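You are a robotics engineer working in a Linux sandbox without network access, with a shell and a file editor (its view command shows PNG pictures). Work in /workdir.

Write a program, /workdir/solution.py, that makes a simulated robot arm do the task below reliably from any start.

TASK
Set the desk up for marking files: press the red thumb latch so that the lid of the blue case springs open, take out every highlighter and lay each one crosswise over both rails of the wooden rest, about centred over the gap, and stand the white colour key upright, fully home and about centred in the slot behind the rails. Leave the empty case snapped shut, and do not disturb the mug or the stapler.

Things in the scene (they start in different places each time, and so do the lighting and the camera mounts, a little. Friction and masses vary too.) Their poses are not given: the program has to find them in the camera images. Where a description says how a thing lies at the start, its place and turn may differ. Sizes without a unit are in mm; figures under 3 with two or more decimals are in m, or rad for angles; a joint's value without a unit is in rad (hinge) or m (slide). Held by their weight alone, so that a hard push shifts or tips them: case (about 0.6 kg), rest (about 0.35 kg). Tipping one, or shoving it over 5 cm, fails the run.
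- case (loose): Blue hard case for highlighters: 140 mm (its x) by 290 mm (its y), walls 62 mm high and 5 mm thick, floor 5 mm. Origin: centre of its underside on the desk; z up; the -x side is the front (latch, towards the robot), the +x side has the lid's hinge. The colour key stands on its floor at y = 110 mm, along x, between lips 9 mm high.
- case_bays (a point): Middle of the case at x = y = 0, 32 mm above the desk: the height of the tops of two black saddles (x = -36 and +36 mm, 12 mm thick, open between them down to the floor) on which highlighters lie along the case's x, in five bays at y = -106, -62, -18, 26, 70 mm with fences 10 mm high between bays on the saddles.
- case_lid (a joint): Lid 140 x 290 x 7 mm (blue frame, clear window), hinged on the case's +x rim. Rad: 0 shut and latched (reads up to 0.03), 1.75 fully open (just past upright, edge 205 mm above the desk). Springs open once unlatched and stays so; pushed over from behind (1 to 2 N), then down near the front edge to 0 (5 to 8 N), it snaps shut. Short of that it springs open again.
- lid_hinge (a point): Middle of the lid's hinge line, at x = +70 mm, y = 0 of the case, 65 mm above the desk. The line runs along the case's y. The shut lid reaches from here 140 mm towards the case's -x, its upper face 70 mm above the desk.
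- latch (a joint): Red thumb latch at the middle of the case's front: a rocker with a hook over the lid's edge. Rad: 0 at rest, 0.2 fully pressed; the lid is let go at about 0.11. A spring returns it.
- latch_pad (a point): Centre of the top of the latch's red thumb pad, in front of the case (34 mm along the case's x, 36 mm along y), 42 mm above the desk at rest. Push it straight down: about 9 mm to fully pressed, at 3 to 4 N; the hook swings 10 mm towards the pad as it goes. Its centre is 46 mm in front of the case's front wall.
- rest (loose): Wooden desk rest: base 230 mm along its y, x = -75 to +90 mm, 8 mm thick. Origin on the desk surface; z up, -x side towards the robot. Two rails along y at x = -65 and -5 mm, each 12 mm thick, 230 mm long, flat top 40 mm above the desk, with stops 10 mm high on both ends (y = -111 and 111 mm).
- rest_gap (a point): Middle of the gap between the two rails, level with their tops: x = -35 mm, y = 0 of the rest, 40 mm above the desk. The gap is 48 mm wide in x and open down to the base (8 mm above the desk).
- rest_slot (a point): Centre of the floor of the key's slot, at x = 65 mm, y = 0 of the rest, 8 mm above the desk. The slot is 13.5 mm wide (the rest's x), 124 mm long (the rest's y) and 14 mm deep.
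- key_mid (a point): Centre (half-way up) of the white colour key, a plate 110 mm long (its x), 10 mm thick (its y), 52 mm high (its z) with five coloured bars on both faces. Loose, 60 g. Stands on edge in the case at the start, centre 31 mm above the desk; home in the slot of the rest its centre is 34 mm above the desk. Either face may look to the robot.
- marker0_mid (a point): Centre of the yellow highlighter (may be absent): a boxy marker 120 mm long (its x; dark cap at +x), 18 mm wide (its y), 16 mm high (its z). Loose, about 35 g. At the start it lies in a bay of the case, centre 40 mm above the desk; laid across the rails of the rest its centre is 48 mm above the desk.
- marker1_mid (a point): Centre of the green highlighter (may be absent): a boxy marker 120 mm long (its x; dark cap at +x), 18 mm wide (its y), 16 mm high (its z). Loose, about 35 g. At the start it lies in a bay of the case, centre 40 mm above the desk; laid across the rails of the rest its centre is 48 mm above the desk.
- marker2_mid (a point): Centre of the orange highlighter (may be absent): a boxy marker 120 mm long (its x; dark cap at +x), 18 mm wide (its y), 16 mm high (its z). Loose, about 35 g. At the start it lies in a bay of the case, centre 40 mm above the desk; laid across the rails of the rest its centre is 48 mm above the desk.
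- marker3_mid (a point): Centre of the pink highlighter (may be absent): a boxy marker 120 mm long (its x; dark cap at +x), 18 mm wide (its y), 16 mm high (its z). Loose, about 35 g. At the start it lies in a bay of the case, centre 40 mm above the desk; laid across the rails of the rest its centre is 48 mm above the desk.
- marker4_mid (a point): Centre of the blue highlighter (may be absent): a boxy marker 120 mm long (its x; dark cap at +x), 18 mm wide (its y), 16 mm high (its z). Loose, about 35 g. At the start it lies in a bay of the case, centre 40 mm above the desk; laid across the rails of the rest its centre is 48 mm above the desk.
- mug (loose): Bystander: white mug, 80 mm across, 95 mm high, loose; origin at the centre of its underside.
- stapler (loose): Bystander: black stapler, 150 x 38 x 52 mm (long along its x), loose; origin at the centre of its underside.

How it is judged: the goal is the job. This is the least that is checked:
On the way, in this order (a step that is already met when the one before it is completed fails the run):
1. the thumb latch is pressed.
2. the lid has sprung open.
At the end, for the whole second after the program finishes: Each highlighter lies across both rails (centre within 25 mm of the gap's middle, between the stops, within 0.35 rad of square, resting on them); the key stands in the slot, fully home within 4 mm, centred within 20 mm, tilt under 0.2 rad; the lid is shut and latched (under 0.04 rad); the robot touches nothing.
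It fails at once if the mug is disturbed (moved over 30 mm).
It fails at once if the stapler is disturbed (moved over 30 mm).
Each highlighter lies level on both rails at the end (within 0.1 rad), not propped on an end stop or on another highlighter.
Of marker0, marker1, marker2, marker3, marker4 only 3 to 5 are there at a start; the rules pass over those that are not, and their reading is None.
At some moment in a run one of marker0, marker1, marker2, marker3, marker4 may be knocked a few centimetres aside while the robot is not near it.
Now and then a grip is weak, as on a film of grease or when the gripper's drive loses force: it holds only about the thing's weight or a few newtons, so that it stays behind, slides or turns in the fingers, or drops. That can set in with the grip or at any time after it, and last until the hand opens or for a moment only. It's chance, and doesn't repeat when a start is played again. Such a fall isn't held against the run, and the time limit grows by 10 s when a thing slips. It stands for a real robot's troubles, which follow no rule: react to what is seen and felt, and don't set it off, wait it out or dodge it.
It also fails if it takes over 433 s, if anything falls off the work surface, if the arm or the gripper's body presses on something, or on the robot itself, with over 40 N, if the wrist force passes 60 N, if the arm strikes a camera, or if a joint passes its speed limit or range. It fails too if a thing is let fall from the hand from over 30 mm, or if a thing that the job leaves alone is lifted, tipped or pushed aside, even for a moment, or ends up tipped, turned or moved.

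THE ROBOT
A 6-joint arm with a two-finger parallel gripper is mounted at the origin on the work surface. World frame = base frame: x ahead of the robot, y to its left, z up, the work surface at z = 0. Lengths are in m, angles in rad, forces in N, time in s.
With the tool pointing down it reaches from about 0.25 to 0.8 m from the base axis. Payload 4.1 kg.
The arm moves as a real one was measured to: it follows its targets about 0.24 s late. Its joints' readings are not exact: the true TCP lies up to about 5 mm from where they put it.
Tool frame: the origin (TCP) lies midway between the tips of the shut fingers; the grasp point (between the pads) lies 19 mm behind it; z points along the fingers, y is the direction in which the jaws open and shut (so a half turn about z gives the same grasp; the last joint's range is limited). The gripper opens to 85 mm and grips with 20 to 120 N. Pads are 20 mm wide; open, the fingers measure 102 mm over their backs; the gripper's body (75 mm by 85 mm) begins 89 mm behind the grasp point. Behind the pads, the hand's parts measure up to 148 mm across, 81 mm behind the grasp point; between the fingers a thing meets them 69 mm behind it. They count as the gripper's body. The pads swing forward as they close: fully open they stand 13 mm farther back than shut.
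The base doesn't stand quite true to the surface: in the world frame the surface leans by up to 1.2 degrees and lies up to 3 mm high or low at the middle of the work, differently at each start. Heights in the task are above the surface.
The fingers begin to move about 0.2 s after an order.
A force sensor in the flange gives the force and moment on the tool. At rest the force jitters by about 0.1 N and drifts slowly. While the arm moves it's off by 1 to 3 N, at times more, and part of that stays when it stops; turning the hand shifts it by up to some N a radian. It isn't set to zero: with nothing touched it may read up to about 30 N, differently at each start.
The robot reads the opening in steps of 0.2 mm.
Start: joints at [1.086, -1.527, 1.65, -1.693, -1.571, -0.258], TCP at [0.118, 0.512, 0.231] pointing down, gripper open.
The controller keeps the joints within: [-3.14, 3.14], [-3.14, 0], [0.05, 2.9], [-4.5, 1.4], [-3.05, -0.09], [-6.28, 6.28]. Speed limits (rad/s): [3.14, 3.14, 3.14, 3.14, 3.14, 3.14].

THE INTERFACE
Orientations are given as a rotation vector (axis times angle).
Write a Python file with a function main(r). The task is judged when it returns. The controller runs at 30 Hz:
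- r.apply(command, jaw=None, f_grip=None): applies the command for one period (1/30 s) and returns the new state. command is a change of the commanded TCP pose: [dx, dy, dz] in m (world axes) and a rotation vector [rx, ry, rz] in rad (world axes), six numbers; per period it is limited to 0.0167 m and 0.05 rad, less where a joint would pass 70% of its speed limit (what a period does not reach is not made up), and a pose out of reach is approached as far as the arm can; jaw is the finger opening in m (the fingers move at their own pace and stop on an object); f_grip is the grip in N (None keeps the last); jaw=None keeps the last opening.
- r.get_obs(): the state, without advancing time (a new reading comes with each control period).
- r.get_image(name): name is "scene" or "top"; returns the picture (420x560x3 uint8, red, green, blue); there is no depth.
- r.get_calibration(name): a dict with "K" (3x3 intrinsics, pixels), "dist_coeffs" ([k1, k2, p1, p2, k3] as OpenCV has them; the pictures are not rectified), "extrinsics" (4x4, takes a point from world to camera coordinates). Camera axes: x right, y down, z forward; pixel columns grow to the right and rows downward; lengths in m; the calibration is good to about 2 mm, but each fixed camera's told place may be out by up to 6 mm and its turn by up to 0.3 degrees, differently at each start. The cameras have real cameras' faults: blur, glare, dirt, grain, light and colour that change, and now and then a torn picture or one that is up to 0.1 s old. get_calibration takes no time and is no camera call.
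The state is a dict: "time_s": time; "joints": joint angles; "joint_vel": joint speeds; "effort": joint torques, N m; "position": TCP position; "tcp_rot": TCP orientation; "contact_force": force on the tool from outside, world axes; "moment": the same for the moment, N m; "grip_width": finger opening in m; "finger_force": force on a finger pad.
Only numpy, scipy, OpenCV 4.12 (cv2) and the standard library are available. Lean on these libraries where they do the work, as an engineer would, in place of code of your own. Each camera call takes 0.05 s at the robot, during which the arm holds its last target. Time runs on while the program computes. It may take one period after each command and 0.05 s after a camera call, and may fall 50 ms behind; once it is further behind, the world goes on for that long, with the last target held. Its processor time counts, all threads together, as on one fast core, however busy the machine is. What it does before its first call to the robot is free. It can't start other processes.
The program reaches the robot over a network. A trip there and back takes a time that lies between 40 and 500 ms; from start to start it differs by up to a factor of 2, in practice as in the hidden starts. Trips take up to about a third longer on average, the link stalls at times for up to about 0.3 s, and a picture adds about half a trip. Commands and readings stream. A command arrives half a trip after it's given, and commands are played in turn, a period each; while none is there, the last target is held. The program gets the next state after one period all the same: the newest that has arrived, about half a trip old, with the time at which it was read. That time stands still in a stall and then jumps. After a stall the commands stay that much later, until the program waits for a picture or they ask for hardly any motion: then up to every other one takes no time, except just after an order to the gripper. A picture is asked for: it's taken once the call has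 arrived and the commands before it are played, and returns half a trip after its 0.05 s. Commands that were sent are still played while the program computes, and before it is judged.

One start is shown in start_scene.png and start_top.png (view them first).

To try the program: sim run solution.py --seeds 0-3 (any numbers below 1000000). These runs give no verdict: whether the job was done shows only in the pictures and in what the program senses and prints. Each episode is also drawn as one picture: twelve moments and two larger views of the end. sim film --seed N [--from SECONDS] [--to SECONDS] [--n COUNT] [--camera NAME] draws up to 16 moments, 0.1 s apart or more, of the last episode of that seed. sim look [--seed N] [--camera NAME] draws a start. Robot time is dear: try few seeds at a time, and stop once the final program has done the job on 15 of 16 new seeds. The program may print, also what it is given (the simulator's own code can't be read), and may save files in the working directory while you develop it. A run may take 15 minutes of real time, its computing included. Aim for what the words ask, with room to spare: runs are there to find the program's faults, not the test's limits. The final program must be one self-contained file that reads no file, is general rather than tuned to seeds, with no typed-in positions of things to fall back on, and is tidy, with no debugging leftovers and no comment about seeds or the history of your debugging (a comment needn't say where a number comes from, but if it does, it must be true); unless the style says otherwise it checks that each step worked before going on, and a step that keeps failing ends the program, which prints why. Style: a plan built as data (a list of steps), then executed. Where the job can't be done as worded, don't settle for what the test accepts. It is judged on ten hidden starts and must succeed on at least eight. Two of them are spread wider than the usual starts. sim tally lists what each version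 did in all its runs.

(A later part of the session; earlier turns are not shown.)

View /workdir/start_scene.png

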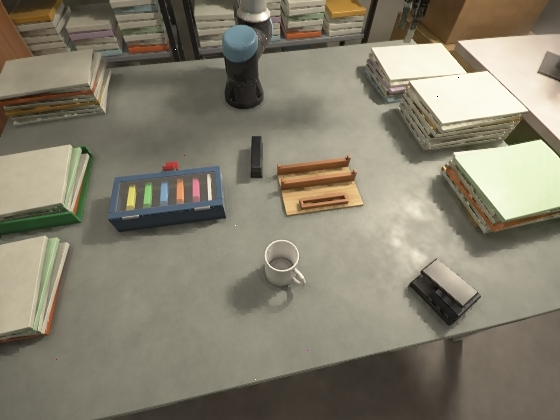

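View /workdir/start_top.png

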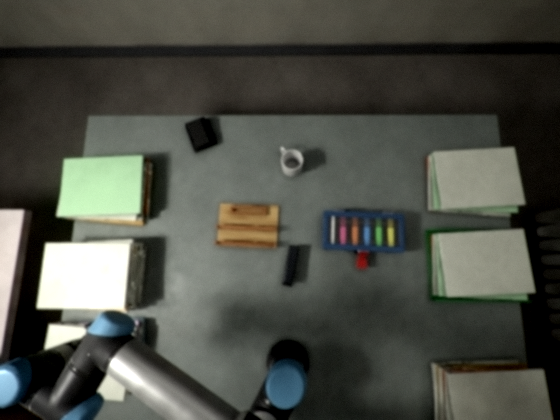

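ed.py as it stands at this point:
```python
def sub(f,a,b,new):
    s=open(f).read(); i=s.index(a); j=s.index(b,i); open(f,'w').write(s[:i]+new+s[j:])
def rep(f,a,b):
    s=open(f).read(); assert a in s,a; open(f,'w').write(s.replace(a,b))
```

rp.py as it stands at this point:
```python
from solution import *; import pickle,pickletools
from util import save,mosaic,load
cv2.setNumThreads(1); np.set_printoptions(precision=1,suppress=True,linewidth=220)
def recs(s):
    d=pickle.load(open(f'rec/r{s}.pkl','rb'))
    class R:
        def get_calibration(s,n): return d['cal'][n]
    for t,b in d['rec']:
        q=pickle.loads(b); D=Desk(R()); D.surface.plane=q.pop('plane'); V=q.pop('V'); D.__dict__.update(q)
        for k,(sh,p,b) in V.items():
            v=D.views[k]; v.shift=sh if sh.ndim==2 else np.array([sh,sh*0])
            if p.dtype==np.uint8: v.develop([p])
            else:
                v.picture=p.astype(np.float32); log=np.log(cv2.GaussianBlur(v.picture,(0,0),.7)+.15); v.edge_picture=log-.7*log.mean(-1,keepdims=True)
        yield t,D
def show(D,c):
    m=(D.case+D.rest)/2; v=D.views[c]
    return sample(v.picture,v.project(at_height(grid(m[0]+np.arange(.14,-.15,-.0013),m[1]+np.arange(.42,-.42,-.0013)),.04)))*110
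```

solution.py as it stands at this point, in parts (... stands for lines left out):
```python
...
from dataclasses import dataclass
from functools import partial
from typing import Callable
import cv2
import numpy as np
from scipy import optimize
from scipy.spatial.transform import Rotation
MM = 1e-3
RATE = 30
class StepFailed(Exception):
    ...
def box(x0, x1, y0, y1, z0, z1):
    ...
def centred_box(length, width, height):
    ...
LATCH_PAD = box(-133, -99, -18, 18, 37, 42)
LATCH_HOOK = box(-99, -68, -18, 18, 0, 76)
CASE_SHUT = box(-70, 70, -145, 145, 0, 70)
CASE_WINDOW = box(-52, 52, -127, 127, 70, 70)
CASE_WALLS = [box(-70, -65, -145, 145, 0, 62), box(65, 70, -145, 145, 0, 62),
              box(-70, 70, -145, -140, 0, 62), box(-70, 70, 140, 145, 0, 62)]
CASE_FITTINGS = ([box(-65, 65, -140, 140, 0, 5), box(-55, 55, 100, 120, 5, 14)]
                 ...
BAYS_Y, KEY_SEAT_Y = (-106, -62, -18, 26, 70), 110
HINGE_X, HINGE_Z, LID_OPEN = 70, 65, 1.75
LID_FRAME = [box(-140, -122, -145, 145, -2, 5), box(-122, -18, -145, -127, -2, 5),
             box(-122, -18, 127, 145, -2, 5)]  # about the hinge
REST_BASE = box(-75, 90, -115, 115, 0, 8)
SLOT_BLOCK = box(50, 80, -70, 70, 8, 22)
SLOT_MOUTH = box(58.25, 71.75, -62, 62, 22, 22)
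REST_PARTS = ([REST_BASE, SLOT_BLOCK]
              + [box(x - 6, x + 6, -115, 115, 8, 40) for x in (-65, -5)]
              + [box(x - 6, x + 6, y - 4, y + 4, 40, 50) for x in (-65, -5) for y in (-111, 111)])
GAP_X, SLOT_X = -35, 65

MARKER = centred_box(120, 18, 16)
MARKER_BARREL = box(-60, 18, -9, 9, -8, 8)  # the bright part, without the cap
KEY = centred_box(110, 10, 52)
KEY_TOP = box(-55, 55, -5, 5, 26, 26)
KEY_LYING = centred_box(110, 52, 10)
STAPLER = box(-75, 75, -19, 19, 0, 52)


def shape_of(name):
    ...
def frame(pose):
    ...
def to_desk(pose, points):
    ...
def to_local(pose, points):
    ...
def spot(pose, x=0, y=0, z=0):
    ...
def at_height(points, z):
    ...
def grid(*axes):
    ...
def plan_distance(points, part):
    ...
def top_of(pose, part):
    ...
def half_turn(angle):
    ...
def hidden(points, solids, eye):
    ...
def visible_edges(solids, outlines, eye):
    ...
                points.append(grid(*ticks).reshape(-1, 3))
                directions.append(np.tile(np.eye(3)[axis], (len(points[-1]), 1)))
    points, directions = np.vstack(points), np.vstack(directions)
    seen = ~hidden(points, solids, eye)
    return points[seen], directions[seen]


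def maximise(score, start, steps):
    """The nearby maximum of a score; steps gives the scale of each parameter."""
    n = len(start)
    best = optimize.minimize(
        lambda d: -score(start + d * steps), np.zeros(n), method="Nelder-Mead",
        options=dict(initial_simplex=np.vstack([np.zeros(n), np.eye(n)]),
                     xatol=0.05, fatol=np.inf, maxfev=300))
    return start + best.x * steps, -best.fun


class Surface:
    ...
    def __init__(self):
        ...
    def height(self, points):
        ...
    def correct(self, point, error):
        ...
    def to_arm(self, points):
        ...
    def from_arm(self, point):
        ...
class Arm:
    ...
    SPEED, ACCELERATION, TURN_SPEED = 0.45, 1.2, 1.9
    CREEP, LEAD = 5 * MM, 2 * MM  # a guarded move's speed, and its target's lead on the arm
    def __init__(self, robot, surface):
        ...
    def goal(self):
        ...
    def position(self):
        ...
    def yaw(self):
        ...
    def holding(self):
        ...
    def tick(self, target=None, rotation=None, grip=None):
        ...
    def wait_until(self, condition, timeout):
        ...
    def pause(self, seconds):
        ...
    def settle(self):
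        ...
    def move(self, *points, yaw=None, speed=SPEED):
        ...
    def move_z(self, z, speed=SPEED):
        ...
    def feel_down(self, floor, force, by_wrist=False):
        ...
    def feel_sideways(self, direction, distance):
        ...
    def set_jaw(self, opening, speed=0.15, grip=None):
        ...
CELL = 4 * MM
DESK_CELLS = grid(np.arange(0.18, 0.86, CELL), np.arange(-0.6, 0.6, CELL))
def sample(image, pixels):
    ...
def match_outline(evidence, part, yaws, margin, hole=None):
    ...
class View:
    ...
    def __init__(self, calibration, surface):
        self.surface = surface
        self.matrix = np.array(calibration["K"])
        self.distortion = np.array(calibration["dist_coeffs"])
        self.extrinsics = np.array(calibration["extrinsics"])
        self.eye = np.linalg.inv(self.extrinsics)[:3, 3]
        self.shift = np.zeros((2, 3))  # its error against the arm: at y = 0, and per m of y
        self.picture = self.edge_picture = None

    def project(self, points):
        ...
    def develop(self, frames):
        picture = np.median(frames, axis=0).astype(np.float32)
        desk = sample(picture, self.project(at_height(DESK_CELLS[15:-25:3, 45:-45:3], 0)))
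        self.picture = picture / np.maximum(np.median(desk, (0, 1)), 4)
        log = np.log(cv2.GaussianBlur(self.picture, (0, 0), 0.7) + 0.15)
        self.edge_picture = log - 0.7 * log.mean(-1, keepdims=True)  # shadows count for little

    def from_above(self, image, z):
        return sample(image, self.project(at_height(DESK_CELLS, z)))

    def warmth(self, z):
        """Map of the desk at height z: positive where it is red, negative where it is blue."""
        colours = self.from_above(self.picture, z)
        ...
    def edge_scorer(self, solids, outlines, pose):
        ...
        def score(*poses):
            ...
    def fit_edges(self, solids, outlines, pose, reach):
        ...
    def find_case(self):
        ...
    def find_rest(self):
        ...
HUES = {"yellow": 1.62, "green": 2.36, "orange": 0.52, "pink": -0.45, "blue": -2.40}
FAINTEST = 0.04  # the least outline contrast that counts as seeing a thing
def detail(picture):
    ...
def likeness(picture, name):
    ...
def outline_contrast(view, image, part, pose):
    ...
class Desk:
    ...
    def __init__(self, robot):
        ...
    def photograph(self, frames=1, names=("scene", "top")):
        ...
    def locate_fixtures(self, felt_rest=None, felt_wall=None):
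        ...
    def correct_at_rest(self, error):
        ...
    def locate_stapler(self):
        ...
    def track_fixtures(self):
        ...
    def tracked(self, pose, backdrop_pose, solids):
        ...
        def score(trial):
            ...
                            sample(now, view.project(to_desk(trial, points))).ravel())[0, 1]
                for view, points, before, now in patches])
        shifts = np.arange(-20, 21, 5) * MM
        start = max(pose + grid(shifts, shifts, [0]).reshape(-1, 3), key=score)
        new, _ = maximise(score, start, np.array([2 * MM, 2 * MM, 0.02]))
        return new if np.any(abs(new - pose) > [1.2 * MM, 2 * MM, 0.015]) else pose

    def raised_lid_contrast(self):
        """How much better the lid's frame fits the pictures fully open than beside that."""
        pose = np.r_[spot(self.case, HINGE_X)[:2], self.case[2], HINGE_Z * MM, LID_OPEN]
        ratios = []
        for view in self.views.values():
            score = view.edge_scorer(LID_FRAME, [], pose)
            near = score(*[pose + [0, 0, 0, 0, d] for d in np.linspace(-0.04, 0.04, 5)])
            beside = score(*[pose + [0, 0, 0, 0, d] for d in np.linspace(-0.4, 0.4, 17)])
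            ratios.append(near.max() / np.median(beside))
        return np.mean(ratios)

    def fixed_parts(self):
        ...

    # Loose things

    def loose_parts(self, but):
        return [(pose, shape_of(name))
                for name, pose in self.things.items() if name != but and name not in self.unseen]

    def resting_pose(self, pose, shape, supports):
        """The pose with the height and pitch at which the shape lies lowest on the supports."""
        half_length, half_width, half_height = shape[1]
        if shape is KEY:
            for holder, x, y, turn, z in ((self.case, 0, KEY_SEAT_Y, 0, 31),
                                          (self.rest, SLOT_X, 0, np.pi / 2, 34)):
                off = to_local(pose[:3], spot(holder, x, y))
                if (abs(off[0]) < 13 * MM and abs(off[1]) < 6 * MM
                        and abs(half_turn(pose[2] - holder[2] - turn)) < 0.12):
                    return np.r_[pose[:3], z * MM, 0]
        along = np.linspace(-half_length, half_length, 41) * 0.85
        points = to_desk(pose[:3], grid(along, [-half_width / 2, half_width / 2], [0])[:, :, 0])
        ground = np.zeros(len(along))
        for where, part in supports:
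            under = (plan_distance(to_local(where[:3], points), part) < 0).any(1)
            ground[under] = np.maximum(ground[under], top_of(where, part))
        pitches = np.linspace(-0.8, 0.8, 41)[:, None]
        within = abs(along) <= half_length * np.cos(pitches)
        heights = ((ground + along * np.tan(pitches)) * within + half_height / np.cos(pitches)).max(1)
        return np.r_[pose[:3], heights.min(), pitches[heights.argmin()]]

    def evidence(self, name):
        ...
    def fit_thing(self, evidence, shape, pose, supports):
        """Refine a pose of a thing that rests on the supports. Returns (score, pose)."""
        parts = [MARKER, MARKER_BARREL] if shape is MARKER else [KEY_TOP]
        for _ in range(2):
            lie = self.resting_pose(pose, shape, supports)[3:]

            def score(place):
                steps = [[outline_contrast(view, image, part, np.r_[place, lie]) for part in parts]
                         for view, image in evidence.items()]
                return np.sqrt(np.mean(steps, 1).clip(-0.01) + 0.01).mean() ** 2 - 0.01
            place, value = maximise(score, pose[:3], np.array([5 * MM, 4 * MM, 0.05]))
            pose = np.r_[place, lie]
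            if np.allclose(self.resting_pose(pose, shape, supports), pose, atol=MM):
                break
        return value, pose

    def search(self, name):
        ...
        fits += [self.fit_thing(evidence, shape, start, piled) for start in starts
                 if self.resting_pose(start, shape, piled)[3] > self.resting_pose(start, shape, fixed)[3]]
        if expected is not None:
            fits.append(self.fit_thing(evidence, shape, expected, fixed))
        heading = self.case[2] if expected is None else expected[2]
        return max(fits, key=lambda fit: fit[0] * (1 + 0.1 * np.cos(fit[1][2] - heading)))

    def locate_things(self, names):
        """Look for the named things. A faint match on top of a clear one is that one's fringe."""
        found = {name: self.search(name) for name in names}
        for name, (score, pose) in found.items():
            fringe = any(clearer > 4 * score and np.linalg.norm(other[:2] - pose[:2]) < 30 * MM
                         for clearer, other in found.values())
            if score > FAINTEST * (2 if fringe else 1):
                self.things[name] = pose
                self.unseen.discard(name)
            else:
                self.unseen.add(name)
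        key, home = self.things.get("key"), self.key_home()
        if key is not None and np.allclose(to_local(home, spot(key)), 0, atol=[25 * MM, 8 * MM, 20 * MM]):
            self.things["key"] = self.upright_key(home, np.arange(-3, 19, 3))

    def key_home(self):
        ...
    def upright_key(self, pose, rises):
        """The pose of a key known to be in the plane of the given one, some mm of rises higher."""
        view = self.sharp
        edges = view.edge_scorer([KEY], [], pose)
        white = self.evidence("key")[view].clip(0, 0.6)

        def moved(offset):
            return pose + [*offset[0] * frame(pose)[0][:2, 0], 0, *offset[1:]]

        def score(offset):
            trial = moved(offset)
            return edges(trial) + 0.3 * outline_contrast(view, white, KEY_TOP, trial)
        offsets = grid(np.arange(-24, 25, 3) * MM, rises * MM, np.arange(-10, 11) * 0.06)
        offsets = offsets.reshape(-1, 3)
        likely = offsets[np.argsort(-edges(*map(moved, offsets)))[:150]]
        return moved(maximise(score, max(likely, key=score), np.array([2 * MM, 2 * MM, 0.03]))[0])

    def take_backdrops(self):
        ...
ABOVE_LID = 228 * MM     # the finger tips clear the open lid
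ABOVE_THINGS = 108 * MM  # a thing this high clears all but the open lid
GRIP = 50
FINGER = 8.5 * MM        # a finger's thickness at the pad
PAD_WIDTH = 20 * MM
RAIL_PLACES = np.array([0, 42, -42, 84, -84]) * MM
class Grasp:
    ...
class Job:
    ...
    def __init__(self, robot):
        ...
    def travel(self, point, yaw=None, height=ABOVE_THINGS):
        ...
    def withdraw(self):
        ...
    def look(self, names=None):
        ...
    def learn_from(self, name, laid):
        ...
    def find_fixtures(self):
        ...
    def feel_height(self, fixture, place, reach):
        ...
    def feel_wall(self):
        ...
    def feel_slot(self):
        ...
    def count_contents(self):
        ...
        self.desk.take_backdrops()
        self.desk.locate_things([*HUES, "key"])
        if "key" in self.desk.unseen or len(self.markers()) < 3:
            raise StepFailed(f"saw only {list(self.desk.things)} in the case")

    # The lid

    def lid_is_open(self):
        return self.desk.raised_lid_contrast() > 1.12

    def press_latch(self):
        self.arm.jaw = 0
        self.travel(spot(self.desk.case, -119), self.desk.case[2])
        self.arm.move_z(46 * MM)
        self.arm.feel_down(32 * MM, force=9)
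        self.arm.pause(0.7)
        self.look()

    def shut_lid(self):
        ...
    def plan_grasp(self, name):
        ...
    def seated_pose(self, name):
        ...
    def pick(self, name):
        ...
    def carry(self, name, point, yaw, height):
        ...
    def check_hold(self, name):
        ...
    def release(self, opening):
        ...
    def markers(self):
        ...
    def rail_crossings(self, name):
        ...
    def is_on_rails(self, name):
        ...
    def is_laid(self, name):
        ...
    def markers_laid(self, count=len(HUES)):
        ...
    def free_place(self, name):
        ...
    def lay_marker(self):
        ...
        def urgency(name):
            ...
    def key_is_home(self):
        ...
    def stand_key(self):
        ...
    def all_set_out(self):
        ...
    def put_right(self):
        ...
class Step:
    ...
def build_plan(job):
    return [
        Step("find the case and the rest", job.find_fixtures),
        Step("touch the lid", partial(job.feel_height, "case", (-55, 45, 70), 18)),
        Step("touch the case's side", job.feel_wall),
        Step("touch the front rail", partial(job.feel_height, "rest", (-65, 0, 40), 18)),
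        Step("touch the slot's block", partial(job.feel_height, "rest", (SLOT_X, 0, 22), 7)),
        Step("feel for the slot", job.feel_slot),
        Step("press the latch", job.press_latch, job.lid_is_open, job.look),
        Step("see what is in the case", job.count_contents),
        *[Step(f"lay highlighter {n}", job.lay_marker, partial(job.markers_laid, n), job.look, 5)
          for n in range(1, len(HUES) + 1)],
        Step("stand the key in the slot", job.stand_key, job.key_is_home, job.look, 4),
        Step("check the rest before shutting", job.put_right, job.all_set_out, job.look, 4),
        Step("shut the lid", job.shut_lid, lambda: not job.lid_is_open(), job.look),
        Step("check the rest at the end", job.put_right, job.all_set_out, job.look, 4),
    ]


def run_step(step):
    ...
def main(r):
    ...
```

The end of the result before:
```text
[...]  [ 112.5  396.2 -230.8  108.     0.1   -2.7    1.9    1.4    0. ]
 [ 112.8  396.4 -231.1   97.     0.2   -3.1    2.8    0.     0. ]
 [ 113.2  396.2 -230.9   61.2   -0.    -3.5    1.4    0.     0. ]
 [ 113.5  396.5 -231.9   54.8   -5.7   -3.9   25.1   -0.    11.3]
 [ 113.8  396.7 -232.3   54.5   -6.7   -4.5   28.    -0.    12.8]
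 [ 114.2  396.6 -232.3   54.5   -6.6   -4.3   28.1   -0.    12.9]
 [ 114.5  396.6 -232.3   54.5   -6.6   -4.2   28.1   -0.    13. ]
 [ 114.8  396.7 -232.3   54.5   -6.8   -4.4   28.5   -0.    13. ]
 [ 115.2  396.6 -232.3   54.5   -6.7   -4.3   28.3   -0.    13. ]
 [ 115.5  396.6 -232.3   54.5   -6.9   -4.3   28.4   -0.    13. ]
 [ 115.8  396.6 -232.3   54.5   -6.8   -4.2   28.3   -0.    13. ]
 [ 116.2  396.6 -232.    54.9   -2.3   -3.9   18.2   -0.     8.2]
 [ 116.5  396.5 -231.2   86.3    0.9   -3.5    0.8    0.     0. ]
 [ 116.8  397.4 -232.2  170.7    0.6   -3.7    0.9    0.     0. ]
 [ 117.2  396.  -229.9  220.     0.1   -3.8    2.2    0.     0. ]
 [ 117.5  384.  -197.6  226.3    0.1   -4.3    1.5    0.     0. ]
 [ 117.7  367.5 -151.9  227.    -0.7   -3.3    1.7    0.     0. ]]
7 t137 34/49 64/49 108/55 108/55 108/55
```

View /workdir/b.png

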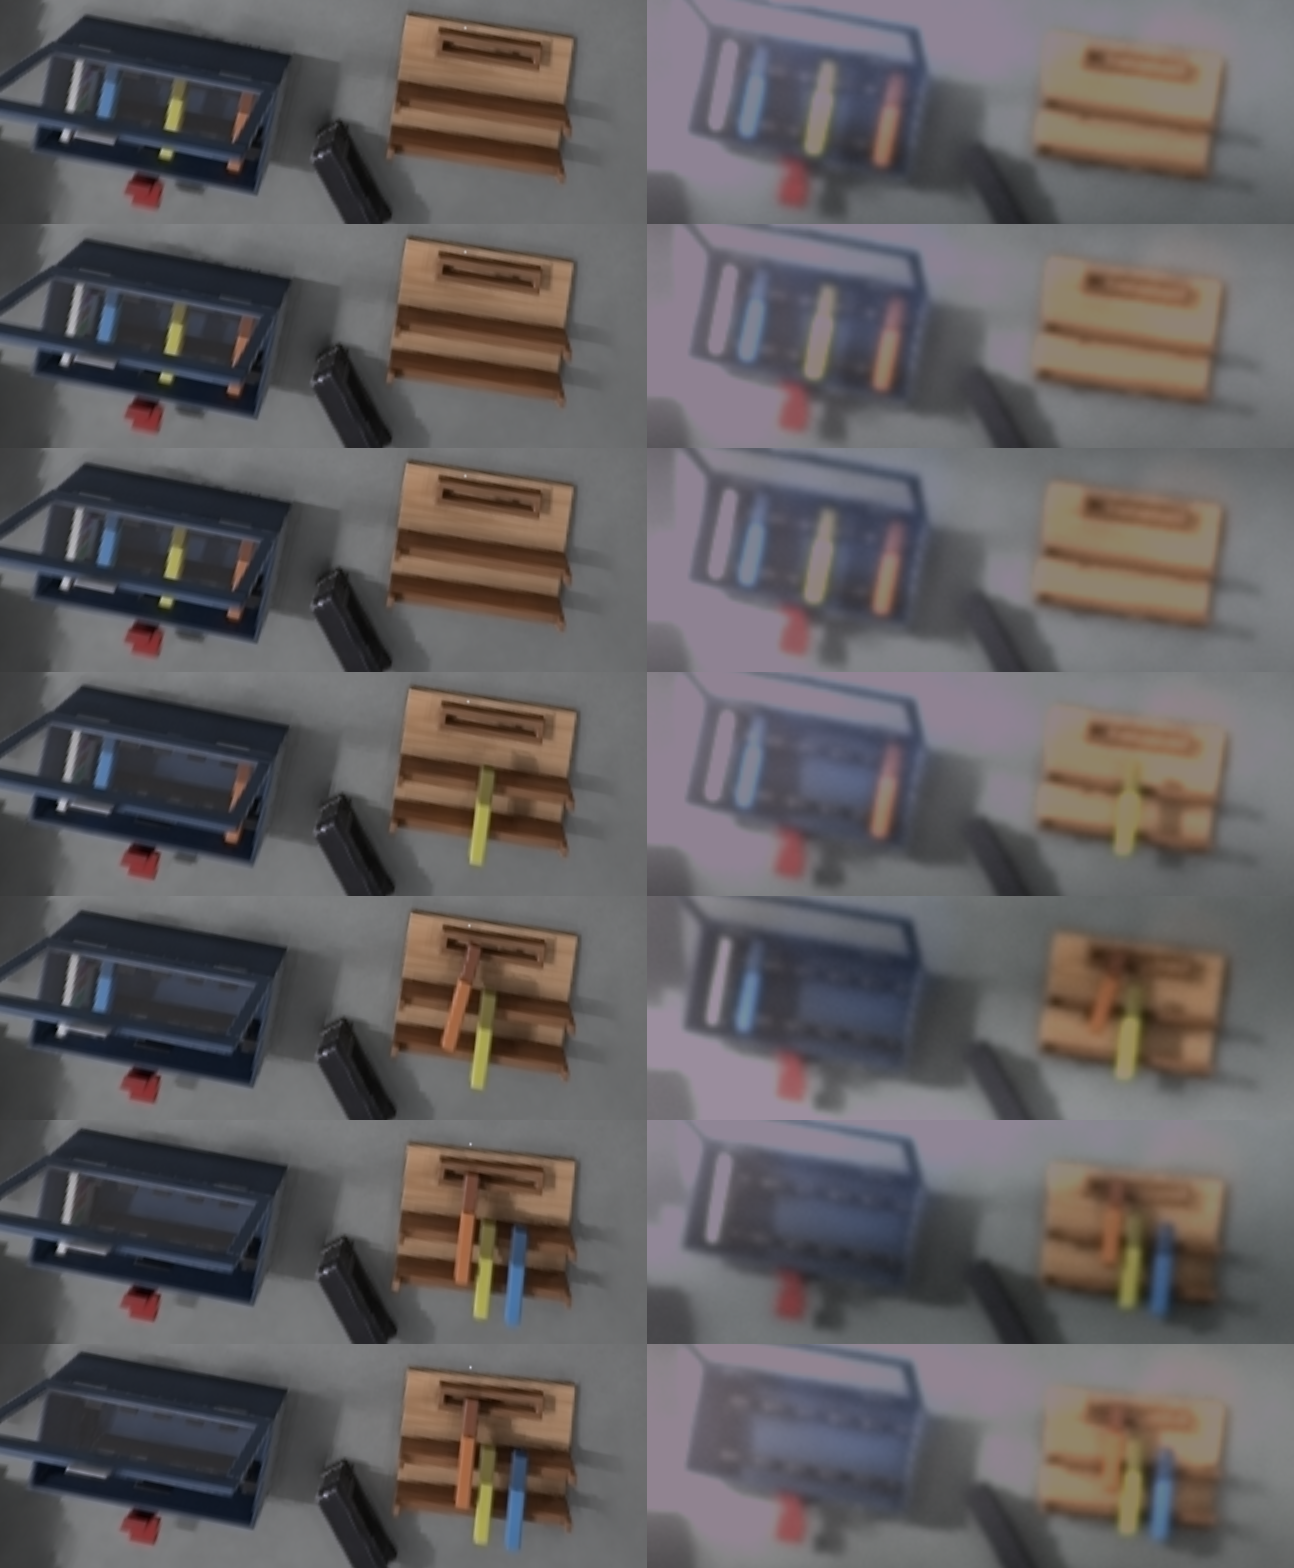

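```bash
cd /workdir; rm -rf src_bak; cp -r src src_bak; cat > ed.py <<'E'
def sub(f,a,b,new):
    s=open(f).read(); assert s.count(a)==1,(s.count(a),a); i=s.index(a); j=s.index(b,i); open(f,'w').write(s[:i]+new+s[j:])
def rep(f,a,b):
    s=open(f).read(); assert s.count(a)==1,(s.count(a),a); open(f,'w').write(s.replace(a,b))
E
python3 - <<'E'
from ed import *
G='src/a_geom.py';A='src/b_arm.py'; D='src/d_desk.py'; V='src/c_view.py'; J='src/e_job.py'
sub(G,"MARKER_BARREL","KEY = ","CAP_X = 18 * MM  # where a highlighter's dark cap begins\n")
rep(G,"def spot(",'''def to_desk_each(poses, points):
    """Points (m, 3) of a loose thing for each of n poses, as an array (n, m, 3)."""
    turns = Rotation.from_euler("ZY", poses[:, [2, 4]]).as_matrix()
    return points @ turns.transpose(0, 2, 1) + poses[:, None, [0, 1, 3]]


def spot(''')
rep(G,"def maximise",'''def facing_surface(part, eye, spacing):
    """Points on the faces of a box that face the eye: places, apparent areas, which are on top."""
    faces = []
    size = part[1] - part[0]
    sight = (eye - part.mean(0)) / np.linalg.norm(eye - part.mean(0))
    for axis in range(3):
        ticks = [np.linspace(*ends, 2 * int(np.ceil(length / spacing)) + 1)[1::2]
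                 for ends, length in zip(part.T, size)]
        ticks[axis] = [part[int(sight[axis] > 0), axis]]
        points = grid(*ticks).reshape(-1, 3)
        area = size.prod() / size[axis] * abs(sight[axis]) / len(points)
        faces.append((points, np.full(len(points), area), np.full(len(points), axis == 2)))
    return tuple(map(np.concatenate, zip(*faces)))


def maximise''')
rep(V,"self.picture = self.edge_picture = None","self.picture = self.edge_picture = self.depth = None")
rep(V,"        log = np.log(cv2","""        burnt = picture.min(-1) > 245
        self.picture[burnt] = self.picture[burnt].max(-1, keepdims=True)
        log = np.log(cv2""")
rep(V,"    def from_above",'''    def draw_depth(self, parts):
        """Note for each pixel how far away the nearest of these (pose, box) parts is."""
        points = np.vstack([to_desk(pose, facing_surface(part, to_local(pose, self.eye), 1.4 * MM)[0])
                            for pose, part in parts])
        self.depth = np.full(self.picture.shape[:2], 9.0)
        np.minimum.at(self.depth.ravel(), self.pixel_index(self.project(points)),
                      np.linalg.norm(points - self.eye, axis=-1))

    def pixel_index(self, pixels):
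        column, row = np.moveaxis(pixels.round().astype(int), -1, 0)
        return np.ravel_multi_index((row, column), self.depth.shape, mode="clip")

    def match(self, evidence, shape, poses, spacing):
        """For each pose, how much of the evidence the unhidden surface of the shape explains."""
        points, areas, on_top = facing_surface(shape, to_local(poses.mean(0), self.eye), spacing)
        tone = np.where(on_top, 1, 0.3 if shape is KEY else 0.55)
        if shape is MARKER:
            tone *= np.where(points[:, 0] > CAP_X, 0.5, 1)
        points = to_desk_each(poses, points)
        pixels = self.project(points)
        behind = np.linalg.norm(points - self.eye, axis=-1) - self.depth.ravel()[self.pixel_index(pixels)]
        seen = (behind < 7 * MM) * areas * tone / (areas @ tone ** 2)
        return (seen * sample(evidence, pixels)).sum(1) / np.sqrt(seen @ tone + 0.05)

    def from_above''')
rep(D,'''        pose = np.r_[spot(self.case, HINGE_X)[:2], self.case[2], HINGE_Z * MM, LID_OPEN]
''','''        pose = self.raised_lid()
''')
rep(D,"    def raised_lid_contrast",'''    def raised_lid(self):
        return np.r_[spot(self.case, HINGE_X)[:2], self.case[2], HINGE_Z * MM, LID_OPEN]

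    def lid_is_open(self):
        return self.raised_lid_contrast() > 1.11

    def raised_lid_contrast''')
sub(J,"    def lid_is_open","    def press_latch","")
s=open(J).read(); open(J,'w').write(s.replace("job.lid_is_open","job.desk.lid_is_open"))
sub(D,"    def resting_pose","    def locate_things",'''    def resting(self, places, shape, supports):
        """Poses for places (x, y, yaw): as low as the shape can lie there on the supports."""
        half_length, half_width, half_height = shape[1]
        cells = places[:, :2].mean(0) + grid(*[np.arange(-130, 131, 2) * MM] * 2)
        relief = np.zeros(cells.shape[:2], np.float32)
        for where, part in supports:
            if plan_distance(to_local(where[:3], spot(places.mean(0))), part) < 130 * MM:
                under = plan_distance(to_local(where[:3], at_height(cells, 0)), part) < 0
                relief[under] = np.maximum(relief[under], top_of(where, part))
        poses = np.c_[places, np.zeros((len(places), 2))]
        along = np.linspace(-0.88, 0.88, 27) * half_length
        sole = to_desk_each(poses, grid([-0.5, 0.5], along, [0]).reshape(-1, 3)[:, [1, 0, 2]]
                            * [1, half_width, 1])
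        ground = sample(relief, (sole[..., 1::-1] - cells[0, 0, ::-1]) / (2 * MM))
        ground = ground.reshape(len(poses), 2, -1).max(1, keepdims=True)
        pitches = np.linspace(-0.8, 0.8, 33)[:, None]
        within = abs(along) <= half_length * np.cos(pitches)
        heights = ((ground + along * np.tan(pitches)) * within + half_height / np.cos(pitches)).max(-1)
        poses[:, 3], poses[:, 4] = heights.min(1), pitches[heights.argmin(1), 0]
        return poses

    def evidence(self, name):
        """Per view, an image of where the thing's colour shows that the backdrop lacks."""
        images = {}
        for view, backdrop in self.backdrops.items():
            new = np.maximum(likeness(view.picture, name) - likeness(backdrop, name), 0)
            broad = cv2.morphologyEx(cv2.blur(new, (3, 3)), cv2.MORPH_OPEN, np.ones((17, 17)))
            images[view] = np.maximum(new - broad, 0)
        return images

    @staticmethod
    def match(evidence, shape, poses, spacing):
        """How well poses explain the evidence in both views together."""
        first, second = (view.match(image, shape, poses, spacing) + 0.03
                         for view, image in evidence.items())
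        return np.sqrt(first * second) - 0.03

    def seats(self, name):
        """Sets of poses at which a thing is put away in the case or the slot."""
        slides = np.arange(-8, 9, 2) if name == "key" else np.arange(-4, 5, 2)
        ys, z = ([KEY_SEAT_Y], 31) if name == "key" else (BAYS_Y, 40)
        seats = [[[*spot(self.case, x, y)[:2], self.case[2], z * MM, 0] for x in slides for y in ys]]
        if name == "key":
            seats.append([[*spot(self.rest, SLOT_X, y)[:2], self.rest[2] + np.pi / 2, z * MM, pitch]
                          for y in range(-16, 17, 4)
                          for z, pitch in ((34, 0), (41, 0.13), (41, -0.13), (48, 0))])
        return [np.array(poses) for poses in seats]

    def search(self, name, shape):
        """The best (score, pose) for a thing: in a seat, about where expected, or anywhere."""
        evidence = self.evidence(name)
        matches = []
        for z in np.array([4, 22, 40]) * MM + shape[1, 2] * (1 if shape is MARKER else 2):
            first, second = (view.from_above(image, z) + 0.02 for view, image in evidence.items())
            matches.append(match_outline(np.sqrt(first * second), shape,
                                         np.arange(0, np.pi, 0.16), 12 * MM))
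        found = max(matches, key=lambda match: match[1])[0]
        expected = self.things.get(name, self.case)
        starts = [found, found + [0, 0, np.pi]] if shape is MARKER else [found]
        if np.linalg.norm(found[:2] - expected[:2]) > 25 * MM:
            starts.append(expected[:3])

        nudges = grid(np.arange(-40, 41, 5) * MM, np.arange(-12, 13, 4) * MM,
                      np.arange(-2, 3) * 0.07).reshape(-1, 3)
        fixed = self.fixed_parts()
        candidates = [(poses, 1.08) for poses in self.seats(name)]
        for start in starts:
            places = to_desk(start, nudges) + [0, 0, start[2]]
            poses = self.resting(places, shape, fixed)
            piled = self.resting(places, shape, fixed + self.loose_parts(but=name))
            poses = np.vstack([poses, piled[piled[:, 3] > poses[:, 3] + MM]])
            candidates.append((poses, np.where(abs(poses[:, 4]) < 0.03, 1, 0.97)))
        fits = []
        for poses, odds in candidates:  # odds favour the likelier ways of lying
            scores = odds * self.match(evidence, shape, poses, 6 * MM)
            scores *= 1 + 0.02 * np.cos(poses[:, 2] - expected[2])
            fits.append((scores.max(), poses[scores.argmax()]))
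        pose = max(fits, key=lambda fit: fit[0])[1]
        place, score = maximise(
            lambda place: self.match(evidence, shape, np.r_[place, pose[3:]][None], 3 * MM)[0],
            pose[:3], np.array([3 * MM, 3 * MM, 0.04]))
        return score, np.r_[place, pose[3:]]

''')
rep(D,"        found = {name: self.search(name) for","""        lid = [(self.raised_lid(), part) for part in LID_FRAME] if self.lid_is_open() else []
        for view in self.views.values():
            view.draw_depth(self.fixed_parts() + lid)
        found = {name: self.search(name, shape_of(name)) for""")
sub(D,"        white = self.evidence","        def moved",'''        white = self.evidence("key")[view].clip(0, 0.6)
        grey = view.picture.min(-1) / (view.picture.max(-1) + 0.1)

''')
rep(D,"            return edges(trial) + 0.3 * outline_contrast(view, white, KEY_TOP, trial)\n",'''            showing = KEY.copy()
            showing[0, 2] = np.clip(SLOT_BLOCK[1, 2] - trial[3], KEY[0, 2], 0)
            return (edges(trial) + 0.1 * outline_contrast(view, white, KEY_TOP, trial)
                    + outline_contrast(view, grey, showing, trial))
''')
rep('rp.py',"        yield t,D","            D.backdrops[v]=b.astype(np.float32) if b is not None else keep[k]; keep[k]=D.backdrops[v]\n        yield t,D")
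rep('rp.py',"    class R:","    keep={}\n    class R:")
E
cat src/[a-e]_*.py > solution.py
cat > t5.py <<'E'
from rp import *; import sys,time
sc={}; s0=Desk.search
def se(s,n,sh): v=s0(s,n,sh); sc[n]=v[0]; return v
Desk.search=se
for s in sys.argv[1:]:
  print('SEED',s); prev={}
  for t,D in list(recs(s))[1:]:
    if t[0]=='h': continue
    t0=time.process_time(); names=list(D.things) if prev else [*HUES,'key']; D.things=prev; D.unseen=set(); D.locate_things(names); prev=D.things; out=[]
    for n in names:
        if n not in D.things: out.append(f'({n[0]} {sc[n]:.3f})'); continue
        p=D.things[n]; h,H=min((('C',D.case),('R',D.rest)),key=lambda f:np.linalg.norm(f[1][:2]-p[:2])); l=to_local(H,spot(p))*1e3
        out.append(f'{n[0]} {sc[n]:.2f} {h}{l[0]:.0f},{l[1]:.0f},{l[2]:.0f} {np.angle(np.exp(1j*(p[2]-H[2]))):.2f}'+(f' p{p[4]:.2f}' if abs(p[4])>.005 else '')+'|')
    print('%.1fs'%(time.process_time()-t0),*out)
E
for s in 11x 0 8 7 15 1; do OMP_NUM_THREADS=1 python3 t5.py $s > o$s.txt 2>&1 & done; wait; cat o*.txt; rm o*.txt
```

```text
SEED 0
3.0s y 0.42 C-11,-61,40 0.01| (g 0.012) o 0.36 C-9,27,40 0.00| (p 0.026) b 0.21 C-5,73,40 -0.02| k 0.87 C-4,111,31 -0.01|
1.6s y 0.60 R-71,-2,44 3.13 p0.65| o 0.36 C-9,26,40 -0.03| b 0.21 C-7,71,40 -0.03| k 0.92 C-3,109,31 -0.03|
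1.7s y 0.63 R-69,-2,44 3.13 p0.65| o 0.45 R-76,46,44 3.09 p0.65| b 0.23 C-4,71,40 -0.03| k 0.92 C-2,109,31 -0.03|
1.5s y 0.63 R-69,-2,44 3.11 p0.65| o 0.43 R-75,46,44 3.07 p0.65| b 0.39 R-40,-42,48 0.02| k 0.91 C-4,110,31 -0.03|
1.8s y 0.63 R-70,-2,44 3.12 p0.65| o 0.43 R-76,46,44 3.08 p0.65| b 0.39 R-40,-42,48 0.02| k 0.80 R65,-0,33 1.57 p-0.02|
1.7s y 0.64 R-71,-2,44 3.12 p0.65| o 0.45 R-76,46,44 3.08 p0.65| b 0.44 R-68,-42,47 -3.09 p0.55| k 0.57 R65,0,33 1.57 p-0.02|
SEED 1
2.8s y 0.63 C-0,25,40 0.00| (g 0.051) o 0.46 C2,-62,40 -0.01| p 0.58 C1,71,40 -0.00| b 0.45 C-5,-18,40 0.02| k 0.80 C1,109,31 -0.00|
2.1s y 0.61 C-0,25,40 0.02| o 0.46 C2,-63,40 -0.01| p 0.57 C1,71,40 -0.00| b 0.45 C-5,-18,40 0.02| k 0.76 C1,109,31 -0.01|
2.1s y 0.62 C-1,25,40 0.02| o 0.52 R-76,1,44 2.84 p0.65| p 0.57 C1,71,40 -0.00| b 0.45 C-4,-19,40 0.00| k 0.77 C3,109,31 -0.00|
2.1s y 0.62 C1,24,40 0.02| o 0.53 R-76,1,44 2.84 p0.65| p 0.58 C1,71,40 -0.00| b 0.52 R-37,39,48 -0.04| k 0.78 C2,109,31 -0.01|
2.0s y 0.80 R-35,-42,48 -0.01| o 0.53 R-77,1,44 2.85 p0.65| p 0.57 C1,71,40 -0.00| b 0.52 R-37,40,48 -0.04| k 0.77 C1,109,31 -0.00|
1.9s y 0.80 R-35,-42,48 -0.00| o 0.54 R-78,1,44 2.85 p0.65| p 0.76 R-35,83,48 -0.02| b 0.53 R-37,40,48 -0.03| k 0.75 C2,110,31 -0.01|
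2.1s y 0.81 R-35,-42,48 -0.01| o 0.56 R-77,1,44 2.85 p0.65| p 0.76 R-34,83,48 -0.02| b 0.53 R-37,40,48 -0.03| k 1.16 R65,-0,34 1.57 p0.01|
2.0s y 0.81 R-35,-42,48 -0.00| o 0.55 R-78,1,44 2.84 p0.65| p 0.75 R-35,83,48 -0.01| b 0.53 R-37,40,48 -0.03| k 1.12 R65,-0,34 1.57 p0.01|
SEED 11x
3.1s y 0.13 C0,-25,54 -0.21 p-0.75| (g 0.004) o 0.13 C1,-105,40 0.00| p 0.06 C52,-108,53 -0.29 p-0.70| b 0.18 C14,68,49 -0.39 p-0.65| k 0.54 C2,111,31 -0.01|
1.8s y 0.13 C0,-26,54 -0.21 p-0.75| o 0.18 C-25,-111,72 -0.24 p-0.80| b 0.20 C14,68,49 -0.39 p-0.65| k 0.54 C-1,111,31 -0.02|
1.8s y 0.16 C1,-25,54 -0.22 p-0.75| o 0.22 C-14,-115,84 -0.24 p-0.80| b 0.27 C5,69,49 -0.37 p-0.65| k 0.56 C0,111,31 -0.01|
1.8s y 0.26 R-36,-1,48 0.04| o 0.23 C-12,-116,84 -0.25 p-0.80| b 0.16 C15,69,49 -0.41 p-0.65| k 0.54 C0,110,31 -0.01|
1.7s y 0.22 R-36,-1,48 0.06| o 0.22 C-7,-116,93 -0.25 p-0.80| b 0.17 C15,69,50 -0.42 p-0.65| k 0.54 C0,111,31 -0.01|
1.7s y 0.24 R-36,-1,48 0.05| o 0.12 C-1,-105,40 0.00| b 0.15 C15,68,49 -0.43 p-0.65| k 0.53 C-1,110,31 -0.01|
1.6s y 0.34 R-33,-0,48 0.03| o 0.28 R-22,43,48 3.03| b 0.34 C3,67,54 -0.50 p-0.75| k 0.55 C-1,110,31 -0.01|
1.5s y 0.37 R-34,0,48 0.02| o 0.27 R-22,43,48 3.04| b 0.40 R-71,-41,44 -2.95 p0.65| k 0.53 C2,110,31 -0.01|
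1.4s y 0.52 R-65,-1,44 -3.02 p0.65| o 0.29 R-14,31,48 3.14| b 0.36 R-67,-41,47 -3.00 p0.55| k 0.53 C2,111,31 -0.00|
1.6s y 0.35 R-57,-3,44 -3.01 p0.65| o 0.23 R-8,29,48 3.14| b 0.39 R-69,-41,44 -2.96 p0.65| k 0.30 R9,67,53 1.54 p0.35|
SEED 15
2.9s y 0.81 C-7,-66,54 -0.38 p-0.75| g 0.37 C4,-105,40 0.01| (o 0.001) (p 0.016) b 0.44 C-7,-22,49 -0.33 p-0.65| k 0.87 C-1,110,31 -0.02|
1.7s y 0.79 C-7,-67,54 -0.38 p-0.75| g 0.53 C-9,-113,70 -0.21 p-0.65| b 0.41 R-65,25,47 -3.08 p0.55| k 0.87 C-1,110,31 -0.02|
1.6s y 0.75 C-7,-66,54 -0.38 p-0.75| g 0.72 R-35,-24,48 -0.27| b 0.41 R-65,25,47 -3.08 p0.55| k 0.86 C-2,111,31 -0.03|
1.5s y 0.75 C-7,-66,54 -0.38 p-0.75| g 0.79 R-65,-40,47 -3.05 p0.55| b 0.41 R-66,25,47 -3.08 p0.55| k 0.85 C-2,111,31 -0.02|
1.5s y 0.69 R-65,96,47 3.13 p0.55| g 0.79 R-64,-40,47 -3.05 p0.55| b 0.40 R-66,25,47 -3.08 p0.55| k 0.86 C-1,111,31 -0.02|
1.8s y 0.69 R-65,96,47 3.13 p0.55| g 0.78 R-65,-40,47 -3.05 p0.55| b 0.40 R-67,26,47 -3.09 p0.55| k 1.02 R65,0,35 1.57 p-0.02|
1.6s y 0.70 R-64,96,47 3.13 p0.55| g 0.79 R-65,-40,47 -3.05 p0.55| b 0.42 R-65,25,47 -3.08 p0.55| k 0.97 R65,0,35 1.57 p-0.02|
SEED 7
2.8s (y 0.020) g 0.61 C-2,72,40 0.01| o 0.43 C-9,-16,40 0.03| (p 0.007) b 0.34 C-5,-58,40 0.02| k 0.98 C-0,111,31 -0.00|
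1.6s g 0.61 C-3,73,40 0.00| o 0.43 C-11,-16,40 0.03| b 0.34 C-5,-58,40 0.02| k 0.99 C-1,111,31 -0.00|
1.6s g 0.59 R-34,2,48 -0.03| o 0.43 C-10,-16,40 0.03| b 0.34 C-5,-58,40 0.02| k 0.99 C-0,111,31 -0.01|
1.6s g 0.56 R-32,3,48 -0.06| o 0.44 C-10,-16,40 0.03| b 0.39 R-37,-19,48 -0.01| k 0.99 C1,111,31 -0.01|
1.6s g 0.59 R-32,4,48 -0.06| o 0.41 R-34,86,48 0.00| b 0.39 R-37,-19,48 -0.01| k 0.99 C1,111,31 -0.01|
1.8s g 0.59 R-32,4,48 -0.06| o 0.42 R-34,86,48 0.00| b 0.38 R-36,-19,48 -0.01| k 0.70 R65,9,41 1.57 p-0.15|
1.7s g 0.59 R-32,4,48 -0.06| o 0.42 R-34,86,48 0.00| b 0.39 R-36,-19,48 -0.01| k 0.76 R65,3,33 1.57 p-0.01|
1.6s g 0.59 R-32,3,48 -0.06| o 0.42 R-34,86,48 0.00| b 0.38 R-36,-19,48 -0.01| k 0.76 R65,3,34 1.57|
SEED 8
2.9s y 0.71 C-0,-17,40 -0.01| (g 0.008) o 0.74 C-1,-61,40 -0.01| p 0.99 C-1,27,40 -0.01| b 0.59 C-2,73,40 -0.01| k 1.37 C3,110,31 -0.02|
2.1s y 0.65 C3,-16,40 -0.00| o 0.62 C0,-62,40 0.01| p 0.84 C0,27,40 0.01| b 0.51 C1,73,40 -0.00| k 1.17 C3,109,31 0.00|
2.1s y 0.69 C4,-17,40 0.00| o 0.58 R-70,-7,44 0.23 p-0.65| p 0.85 C1,26,40 -0.02| b 0.53 C-3,72,40 -0.00| k 1.14 C4,109,31 -0.01|
2.0s y 0.71 C4,-17,40 0.01| o 0.57 R-70,-7,44 0.22 p-0.65| p 1.08 R-74,42,44 -3.00 p0.65| b 0.54 C-3,72,40 0.01| k 1.17 C3,109,31 0.00|
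2.0s y 1.01 R-73,-43,44 -2.91 p0.65| o 0.80 R-79,-8,44 -2.93 p0.65| p 1.21 R-72,43,44 -2.99 p0.65| b 0.63 C-2,72,40 -0.01| k 1.35 C2,109,31 -0.00|
1.9s y 0.95 R-75,-43,44 -2.91 p0.65| o 0.54 R-84,-8,44 -2.92 p0.65| p 1.12 R-73,43,44 -3.00 p0.65| b 0.71 R-77,85,44 -3.05 p0.65| k 1.16 C2,110,31 -0.00|
2.0s y 1.03 R-73,-43,44 -2.91 p0.65| o 0.88 R-79,-8,44 -2.93 p0.65| p 1.31 R-72,42,44 -3.00 p0.65| b 0.76 R-76,84,44 -3.04 p0.65| k 0.86 R65,-1,34 1.57 p-0.01|
1.9s y 0.95 R-75,-43,44 -2.90 p0.65| o 0.56 R-82,-8,44 -2.92 p0.65| p 1.13 R-73,43,44 -2.99 p0.65| b 0.71 R-75,85,44 -3.05 p0.65| k 0.80 R65,-1,34 1.57 p-0.02|
```

```bash
cd /workdir; python3 - <<'E'
from ed import *
G='src/a_geom.py';A='src/b_arm.py'; D='src/d_desk.py'; V='src/c_view.py'; J='src/e_job.py'
sub(G,"def facing_surface","def maximise",'''def facing_surface(part, eye, spacing):
    """Points on the faces of a box that face the eye, and their normals scaled by area."""
    points, normals = [], []
    size = part[1] - part[0]
    for axis, upper in enumerate(eye > part.mean(0)):
        ticks = [np.linspace(*ends, 2 * int(np.ceil(length / spacing)) + 1)[1::2]
                 for ends, length in zip(part.T, size)]
        ticks[axis] = [part[int(upper), axis]]
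        points.append(grid(*ticks).reshape(-1, 3))
        area = size.prod() / size[axis] / len(points[-1])
        normals.append(np.tile(np.eye(3)[axis] * (area if upper else -area), (len(points[-1]), 1)))
    return np.vstack(points), np.vstack(normals)


''')
sub(V,"        points, areas, on_top","    def from_above",'''        points, normals = facing_surface(shape, to_local(np.median(poses, 0), self.eye), spacing)
        tone = np.where(normals[:, 2] > 0, 1, 0.3 if shape is KEY else 0.55)
        if shape is MARKER:
            tone *= np.where(points[:, 0] > CAP_X, 0.45, 1)
        sight = self.eye - spot(poses.mean(0))
        normals = to_desk_each(poses * [0, 0, 1, 0, 1], normals / np.prod(2 * shape[1, :2]))
        areas = np.maximum(normals @ (sight / np.linalg.norm(sight)), 0)
        points = to_desk_each(poses, points)
        pixels = self.project(points)
        behind = np.linalg.norm(points - self.eye, axis=-1) - self.depth.flat[self.pixel_index(pixels)]
        seen = (behind < 7 * MM) * areas * tone
        return (seen * sample(evidence, pixels)).sum(1) / np.sqrt(seen @ tone + 0.05)

''')
rep(D,"            fits.append((scores.max(), poses[scores.argmax()]))\n","""            best = poses[scores.argmax()]
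            edges = self.sharp.edge_scorer([shape], [], best)(best)
            fits.append((scores.max() * edges ** 0.4, best))
""")
E
cat src/[a-e]_*.py > solution.py
for s in 11x 0 8 7 15 1; do OMP_NUM_THREADS=1 python3 t5.py $s > o$s.txt 2>&1 & done; wait; cat o*.txt; rm o*.txt
```

```text
SEED 0
3.1s y 0.35 C-9,-61,40 0.01| (g 0.010) o 0.30 C-9,27,40 -0.01| (p 0.022) b 0.17 C-5,73,40 -0.01| k 0.88 C-4,111,31 -0.01|
1.8s y 0.42 R-41,-2,48 -0.00| o 0.29 C-9,26,40 -0.01| b 0.18 C-7,71,40 -0.02| k 0.93 C-2,109,31 -0.03|
1.7s y 0.44 R-41,-2,48 -0.00| o 0.29 R-40,45,48 -0.01| b 0.19 C-4,72,40 -0.01| k 0.93 C-2,109,31 -0.03|
1.5s y 0.45 R-40,-3,48 -0.02| o 0.28 R-40,45,48 -0.02| b 0.32 R-39,-42,48 0.02| k 0.92 C-4,110,31 -0.03|
1.8s y 0.44 R-41,-3,48 -0.01| o 0.28 R-40,45,48 -0.01| b 0.32 R-39,-42,48 0.01| k 0.84 R65,-0,33 1.57 p-0.02|
1.7s y 0.45 R-42,-3,48 -0.01| o 0.29 R-40,45,48 -0.03| b 0.32 R-40,-42,48 0.01| k 0.60 R65,0,33 1.57 p-0.02|
SEED 1
3.2s y 0.51 C-0,25,40 -0.02| (g 0.038) o 0.38 C2,-62,40 -0.01| p 0.47 C1,71,40 -0.00| b 0.37 C-4,-19,40 -0.00| k 0.78 C1,109,31 -0.01|
2.2s y 0.50 C-1,25,40 0.01| o 0.38 C2,-63,40 -0.01| p 0.46 C1,71,40 -0.01| b 0.37 C-4,-19,40 -0.00| k 0.74 C1,109,31 -0.01|
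2.2s y 0.50 C-0,25,40 0.01| o 0.35 R-35,-1,48 0.02| p 0.47 C1,71,40 -0.00| b 0.37 C-4,-19,40 -0.00| k 0.75 C1,109,31 -0.00|
2.2s y 0.51 C-1,25,40 0.01| o 0.36 R-35,-2,48 -0.00| p 0.47 C1,71,40 -0.01| b 0.42 R-37,40,48 -0.03| k 0.76 C3,109,31 -0.00|
2.1s y 0.66 R-35,-42,48 0.00| o 0.36 R-35,-2,48 0.00| p 0.47 C1,71,40 -0.00| b 0.42 R-36,40,48 -0.03| k 0.75 C3,109,31 -0.00|
2.0s y 0.66 R-35,-42,48 0.00| o 0.36 R-35,-2,48 0.00| p 0.62 R-34,83,48 -0.01| b 0.44 R-37,40,48 -0.02| k 0.74 C2,110,31 -0.01|
2.1s y 0.66 R-35,-42,48 0.00| o 0.37 R-35,-2,48 0.00| p 0.62 R-34,83,48 -0.01| b 0.44 R-36,40,48 -0.02| k 1.19 R65,-0,34 1.57 p0.01|
2.0s y 0.66 R-35,-42,48 -0.00| o 0.36 R-36,-2,48 0.00| p 0.61 R-34,83,48 -0.01| b 0.44 R-36,40,48 -0.02| k 1.15 R65,-0,34 1.57 p0.01|
SEED 11x
3.1s y 0.07 C-5,-19,40 0.09| (g 0.003) o 0.11 C1,-105,40 0.02| (p 0.037) b 0.11 C9,72,40 0.10| k 0.54 C2,110,31 -0.01|
1.9s y 0.08 C-2,-20,40 0.06| o 0.10 C1,-105,40 0.02| b 0.12 C7,73,40 -0.01| k 0.54 C2,110,31 -0.01|
1.9s y 0.09 C-3,-20,40 0.07| o 0.11 C-3,-106,40 0.01| b 0.16 C9,73,40 -0.07| k 0.56 C0,110,31 -0.01|
1.9s y 0.21 R-35,-1,48 0.04| o 0.11 C-0,-106,40 0.01| b 0.10 C9,73,40 0.03| k 0.54 C0,110,31 -0.01|
1.7s y 0.18 R-36,-2,48 0.04| o 0.10 C-5,-104,40 0.02| b 0.10 C8,73,40 0.07| k 0.54 C-0,111,31 -0.00|
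1.7s y 0.19 R-36,-1,48 0.05| o 0.10 C-0,-105,40 0.01| b 0.09 C8,72,40 -0.00| k 0.53 C-1,110,31 -0.01|
1.7s y 0.28 R-33,0,48 0.03| o 0.23 R12,38,44 -0.17 p0.25| b 0.17 C7,73,40 -0.04| k 0.55 C-1,110,31 -0.01|
1.7s y 0.30 R-34,0,48 0.01| o 0.22 R12,38,44 -0.16 p0.25| b 0.26 R-39,-39,48 0.02| k 0.53 C2,110,31 -0.00|
1.7s y 0.35 R-33,-0,48 -0.00| o 0.24 R12,30,45 -0.03 p0.25| b 0.25 R-39,-40,48 0.01| k 0.53 C2,111,31 -0.00|
1.7s y 0.23 R-36,-1,48 0.03| o 0.18 R-8,29,48 -0.03| b 0.25 R-37,-39,48 0.03| k 0.31 R9,66,53 1.52 p0.35|
SEED 15
3.0s y 0.39 C4,-62,40 -0.00| g 0.30 C4,-104,40 0.02| (o 0.001) (p 0.010) b 0.26 C3,-18,40 0.00| k 0.87 C-1,110,31 -0.02|
1.7s y 0.38 C5,-62,40 -0.01| g 0.30 C4,-104,40 0.02| b 0.28 R-35,25,48 -0.02| k 0.87 C-1,110,31 -0.02|
1.7s y 0.36 C2,-62,40 -0.00| g 0.59 R-34,-24,48 -0.28| b 0.28 R-35,24,48 -0.03| k 0.85 C-2,110,31 -0.01|
1.6s y 0.37 C2,-62,40 -0.00| g 0.56 R-36,-41,48 -0.04| b 0.28 R-34,25,48 -0.02| k 0.85 C-2,110,31 -0.01|
1.7s y 0.47 R-36,95,48 -0.03| g 0.55 R-36,-41,48 -0.05| b 0.27 R-35,25,48 -0.02| k 0.85 C-1,111,31 -0.02|
1.8s y 0.47 R-36,95,48 -0.04| g 0.55 R-35,-41,48 -0.05| b 0.27 R-35,25,48 -0.02| k 1.06 R65,0,35 1.57 p-0.02|
1.6s y 0.47 R-36,95,48 -0.03| g 0.55 R-35,-41,48 -0.05| b 0.28 R-35,25,48 -0.02| k 1.01 R65,0,35 1.57 p-0.02|
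SEED 7
3.1s (y 0.017) g 0.50 C-3,72,40 0.00| o 0.35 C-7,-16,40 0.02| (p 0.006) b 0.28 C-4,-59,40 0.01| k 0.96 C-0,111,31 -0.00|
1.7s g 0.50 C-2,73,40 -0.00| o 0.36 C-7,-16,40 0.02| b 0.28 C-4,-59,40 0.00| k 0.96 C1,112,31 -0.01|
1.8s g 0.49 R-33,2,48 -0.03| o 0.36 C-7,-16,40 0.02| b 0.28 C-4,-59,40 0.01| k 0.96 C1,112,31 -0.01|
1.8s g 0.46 R-32,3,48 -0.06| o 0.36 C-8,-16,40 0.03| b 0.32 R-36,-19,48 -0.01| k 0.97 C-1,111,31 -0.01|
1.7s g 0.48 R-32,4,48 -0.06| o 0.34 R-34,86,48 0.01| b 0.32 R-36,-19,48 -0.01| k 0.98 C-1,111,31 -0.01|
1.8s g 0.48 R-32,4,48 -0.05| o 0.35 R-34,86,48 0.01| b 0.31 R-36,-19,48 -0.01| k 0.72 R65,9,41 1.57 p-0.15|
1.7s g 0.48 R-32,4,48 -0.05| o 0.34 R-33,86,48 0.01| b 0.32 R-36,-19,48 -0.01| k 0.78 R65,3,33 1.57 p-0.01|
1.7s g 0.48 R-32,3,48 -0.05| o 0.35 R-33,86,48 0.01| b 0.31 R-36,-19,48 -0.01| k 0.78 R65,3,34 1.57|
SEED 8
3.0s y 0.59 C1,-16,40 0.01| (g 0.006) o 0.61 C-1,-61,40 -0.01| p 0.82 C-2,27,40 0.00| b 0.49 C-2,73,40 -0.01| k 1.38 C3,110,31 -0.02|
2.3s y 0.54 C3,-16,40 0.00| o 0.51 C1,-63,40 0.01| p 0.69 C-0,27,40 0.01| b 0.43 C1,73,40 -0.00| k 1.18 C3,109,31 0.00|
2.4s y 0.57 C4,-17,40 0.01| o 0.35 R-44,-6,48 0.03| p 0.70 C1,27,40 -0.00| b 0.44 C-3,73,40 0.01| k 1.15 C4,109,31 -0.01|
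2.3s y 0.59 C4,-17,40 0.01| o 0.34 R-44,-6,48 0.01| p 0.74 R-42,43,48 0.01| b 0.45 C-1,72,40 0.01| k 1.17 C2,110,31 0.01|
2.2s y 0.67 R-43,-41,48 0.00| o 0.50 R-41,-6,48 0.02| p 0.83 R-41,43,48 0.00| b 0.52 C0,72,40 -0.00| k 1.36 C3,109,31 0.00|
2.1s y 0.63 R-43,-41,48 0.01| o 0.33 R-44,-6,48 0.02| p 0.76 R-42,44,48 0.01| b 0.47 R-42,85,48 -0.02| k 1.17 C2,110,31 0.00|
2.2s y 0.69 R-42,-42,48 0.00| o 0.56 R-41,-6,48 0.02| p 0.89 R-41,43,48 0.00| b 0.50 R-42,84,48 -0.00| k 0.89 R65,-1,34 1.57 p-0.01|
2.1s y 0.63 R-42,-41,48 0.01| o 0.34 R-42,-6,48 0.02| p 0.77 R-42,43,48 0.01| b 0.47 R-43,85,48 -0.02| k 0.83 R65,-1,34 1.57 p-0.02|
```

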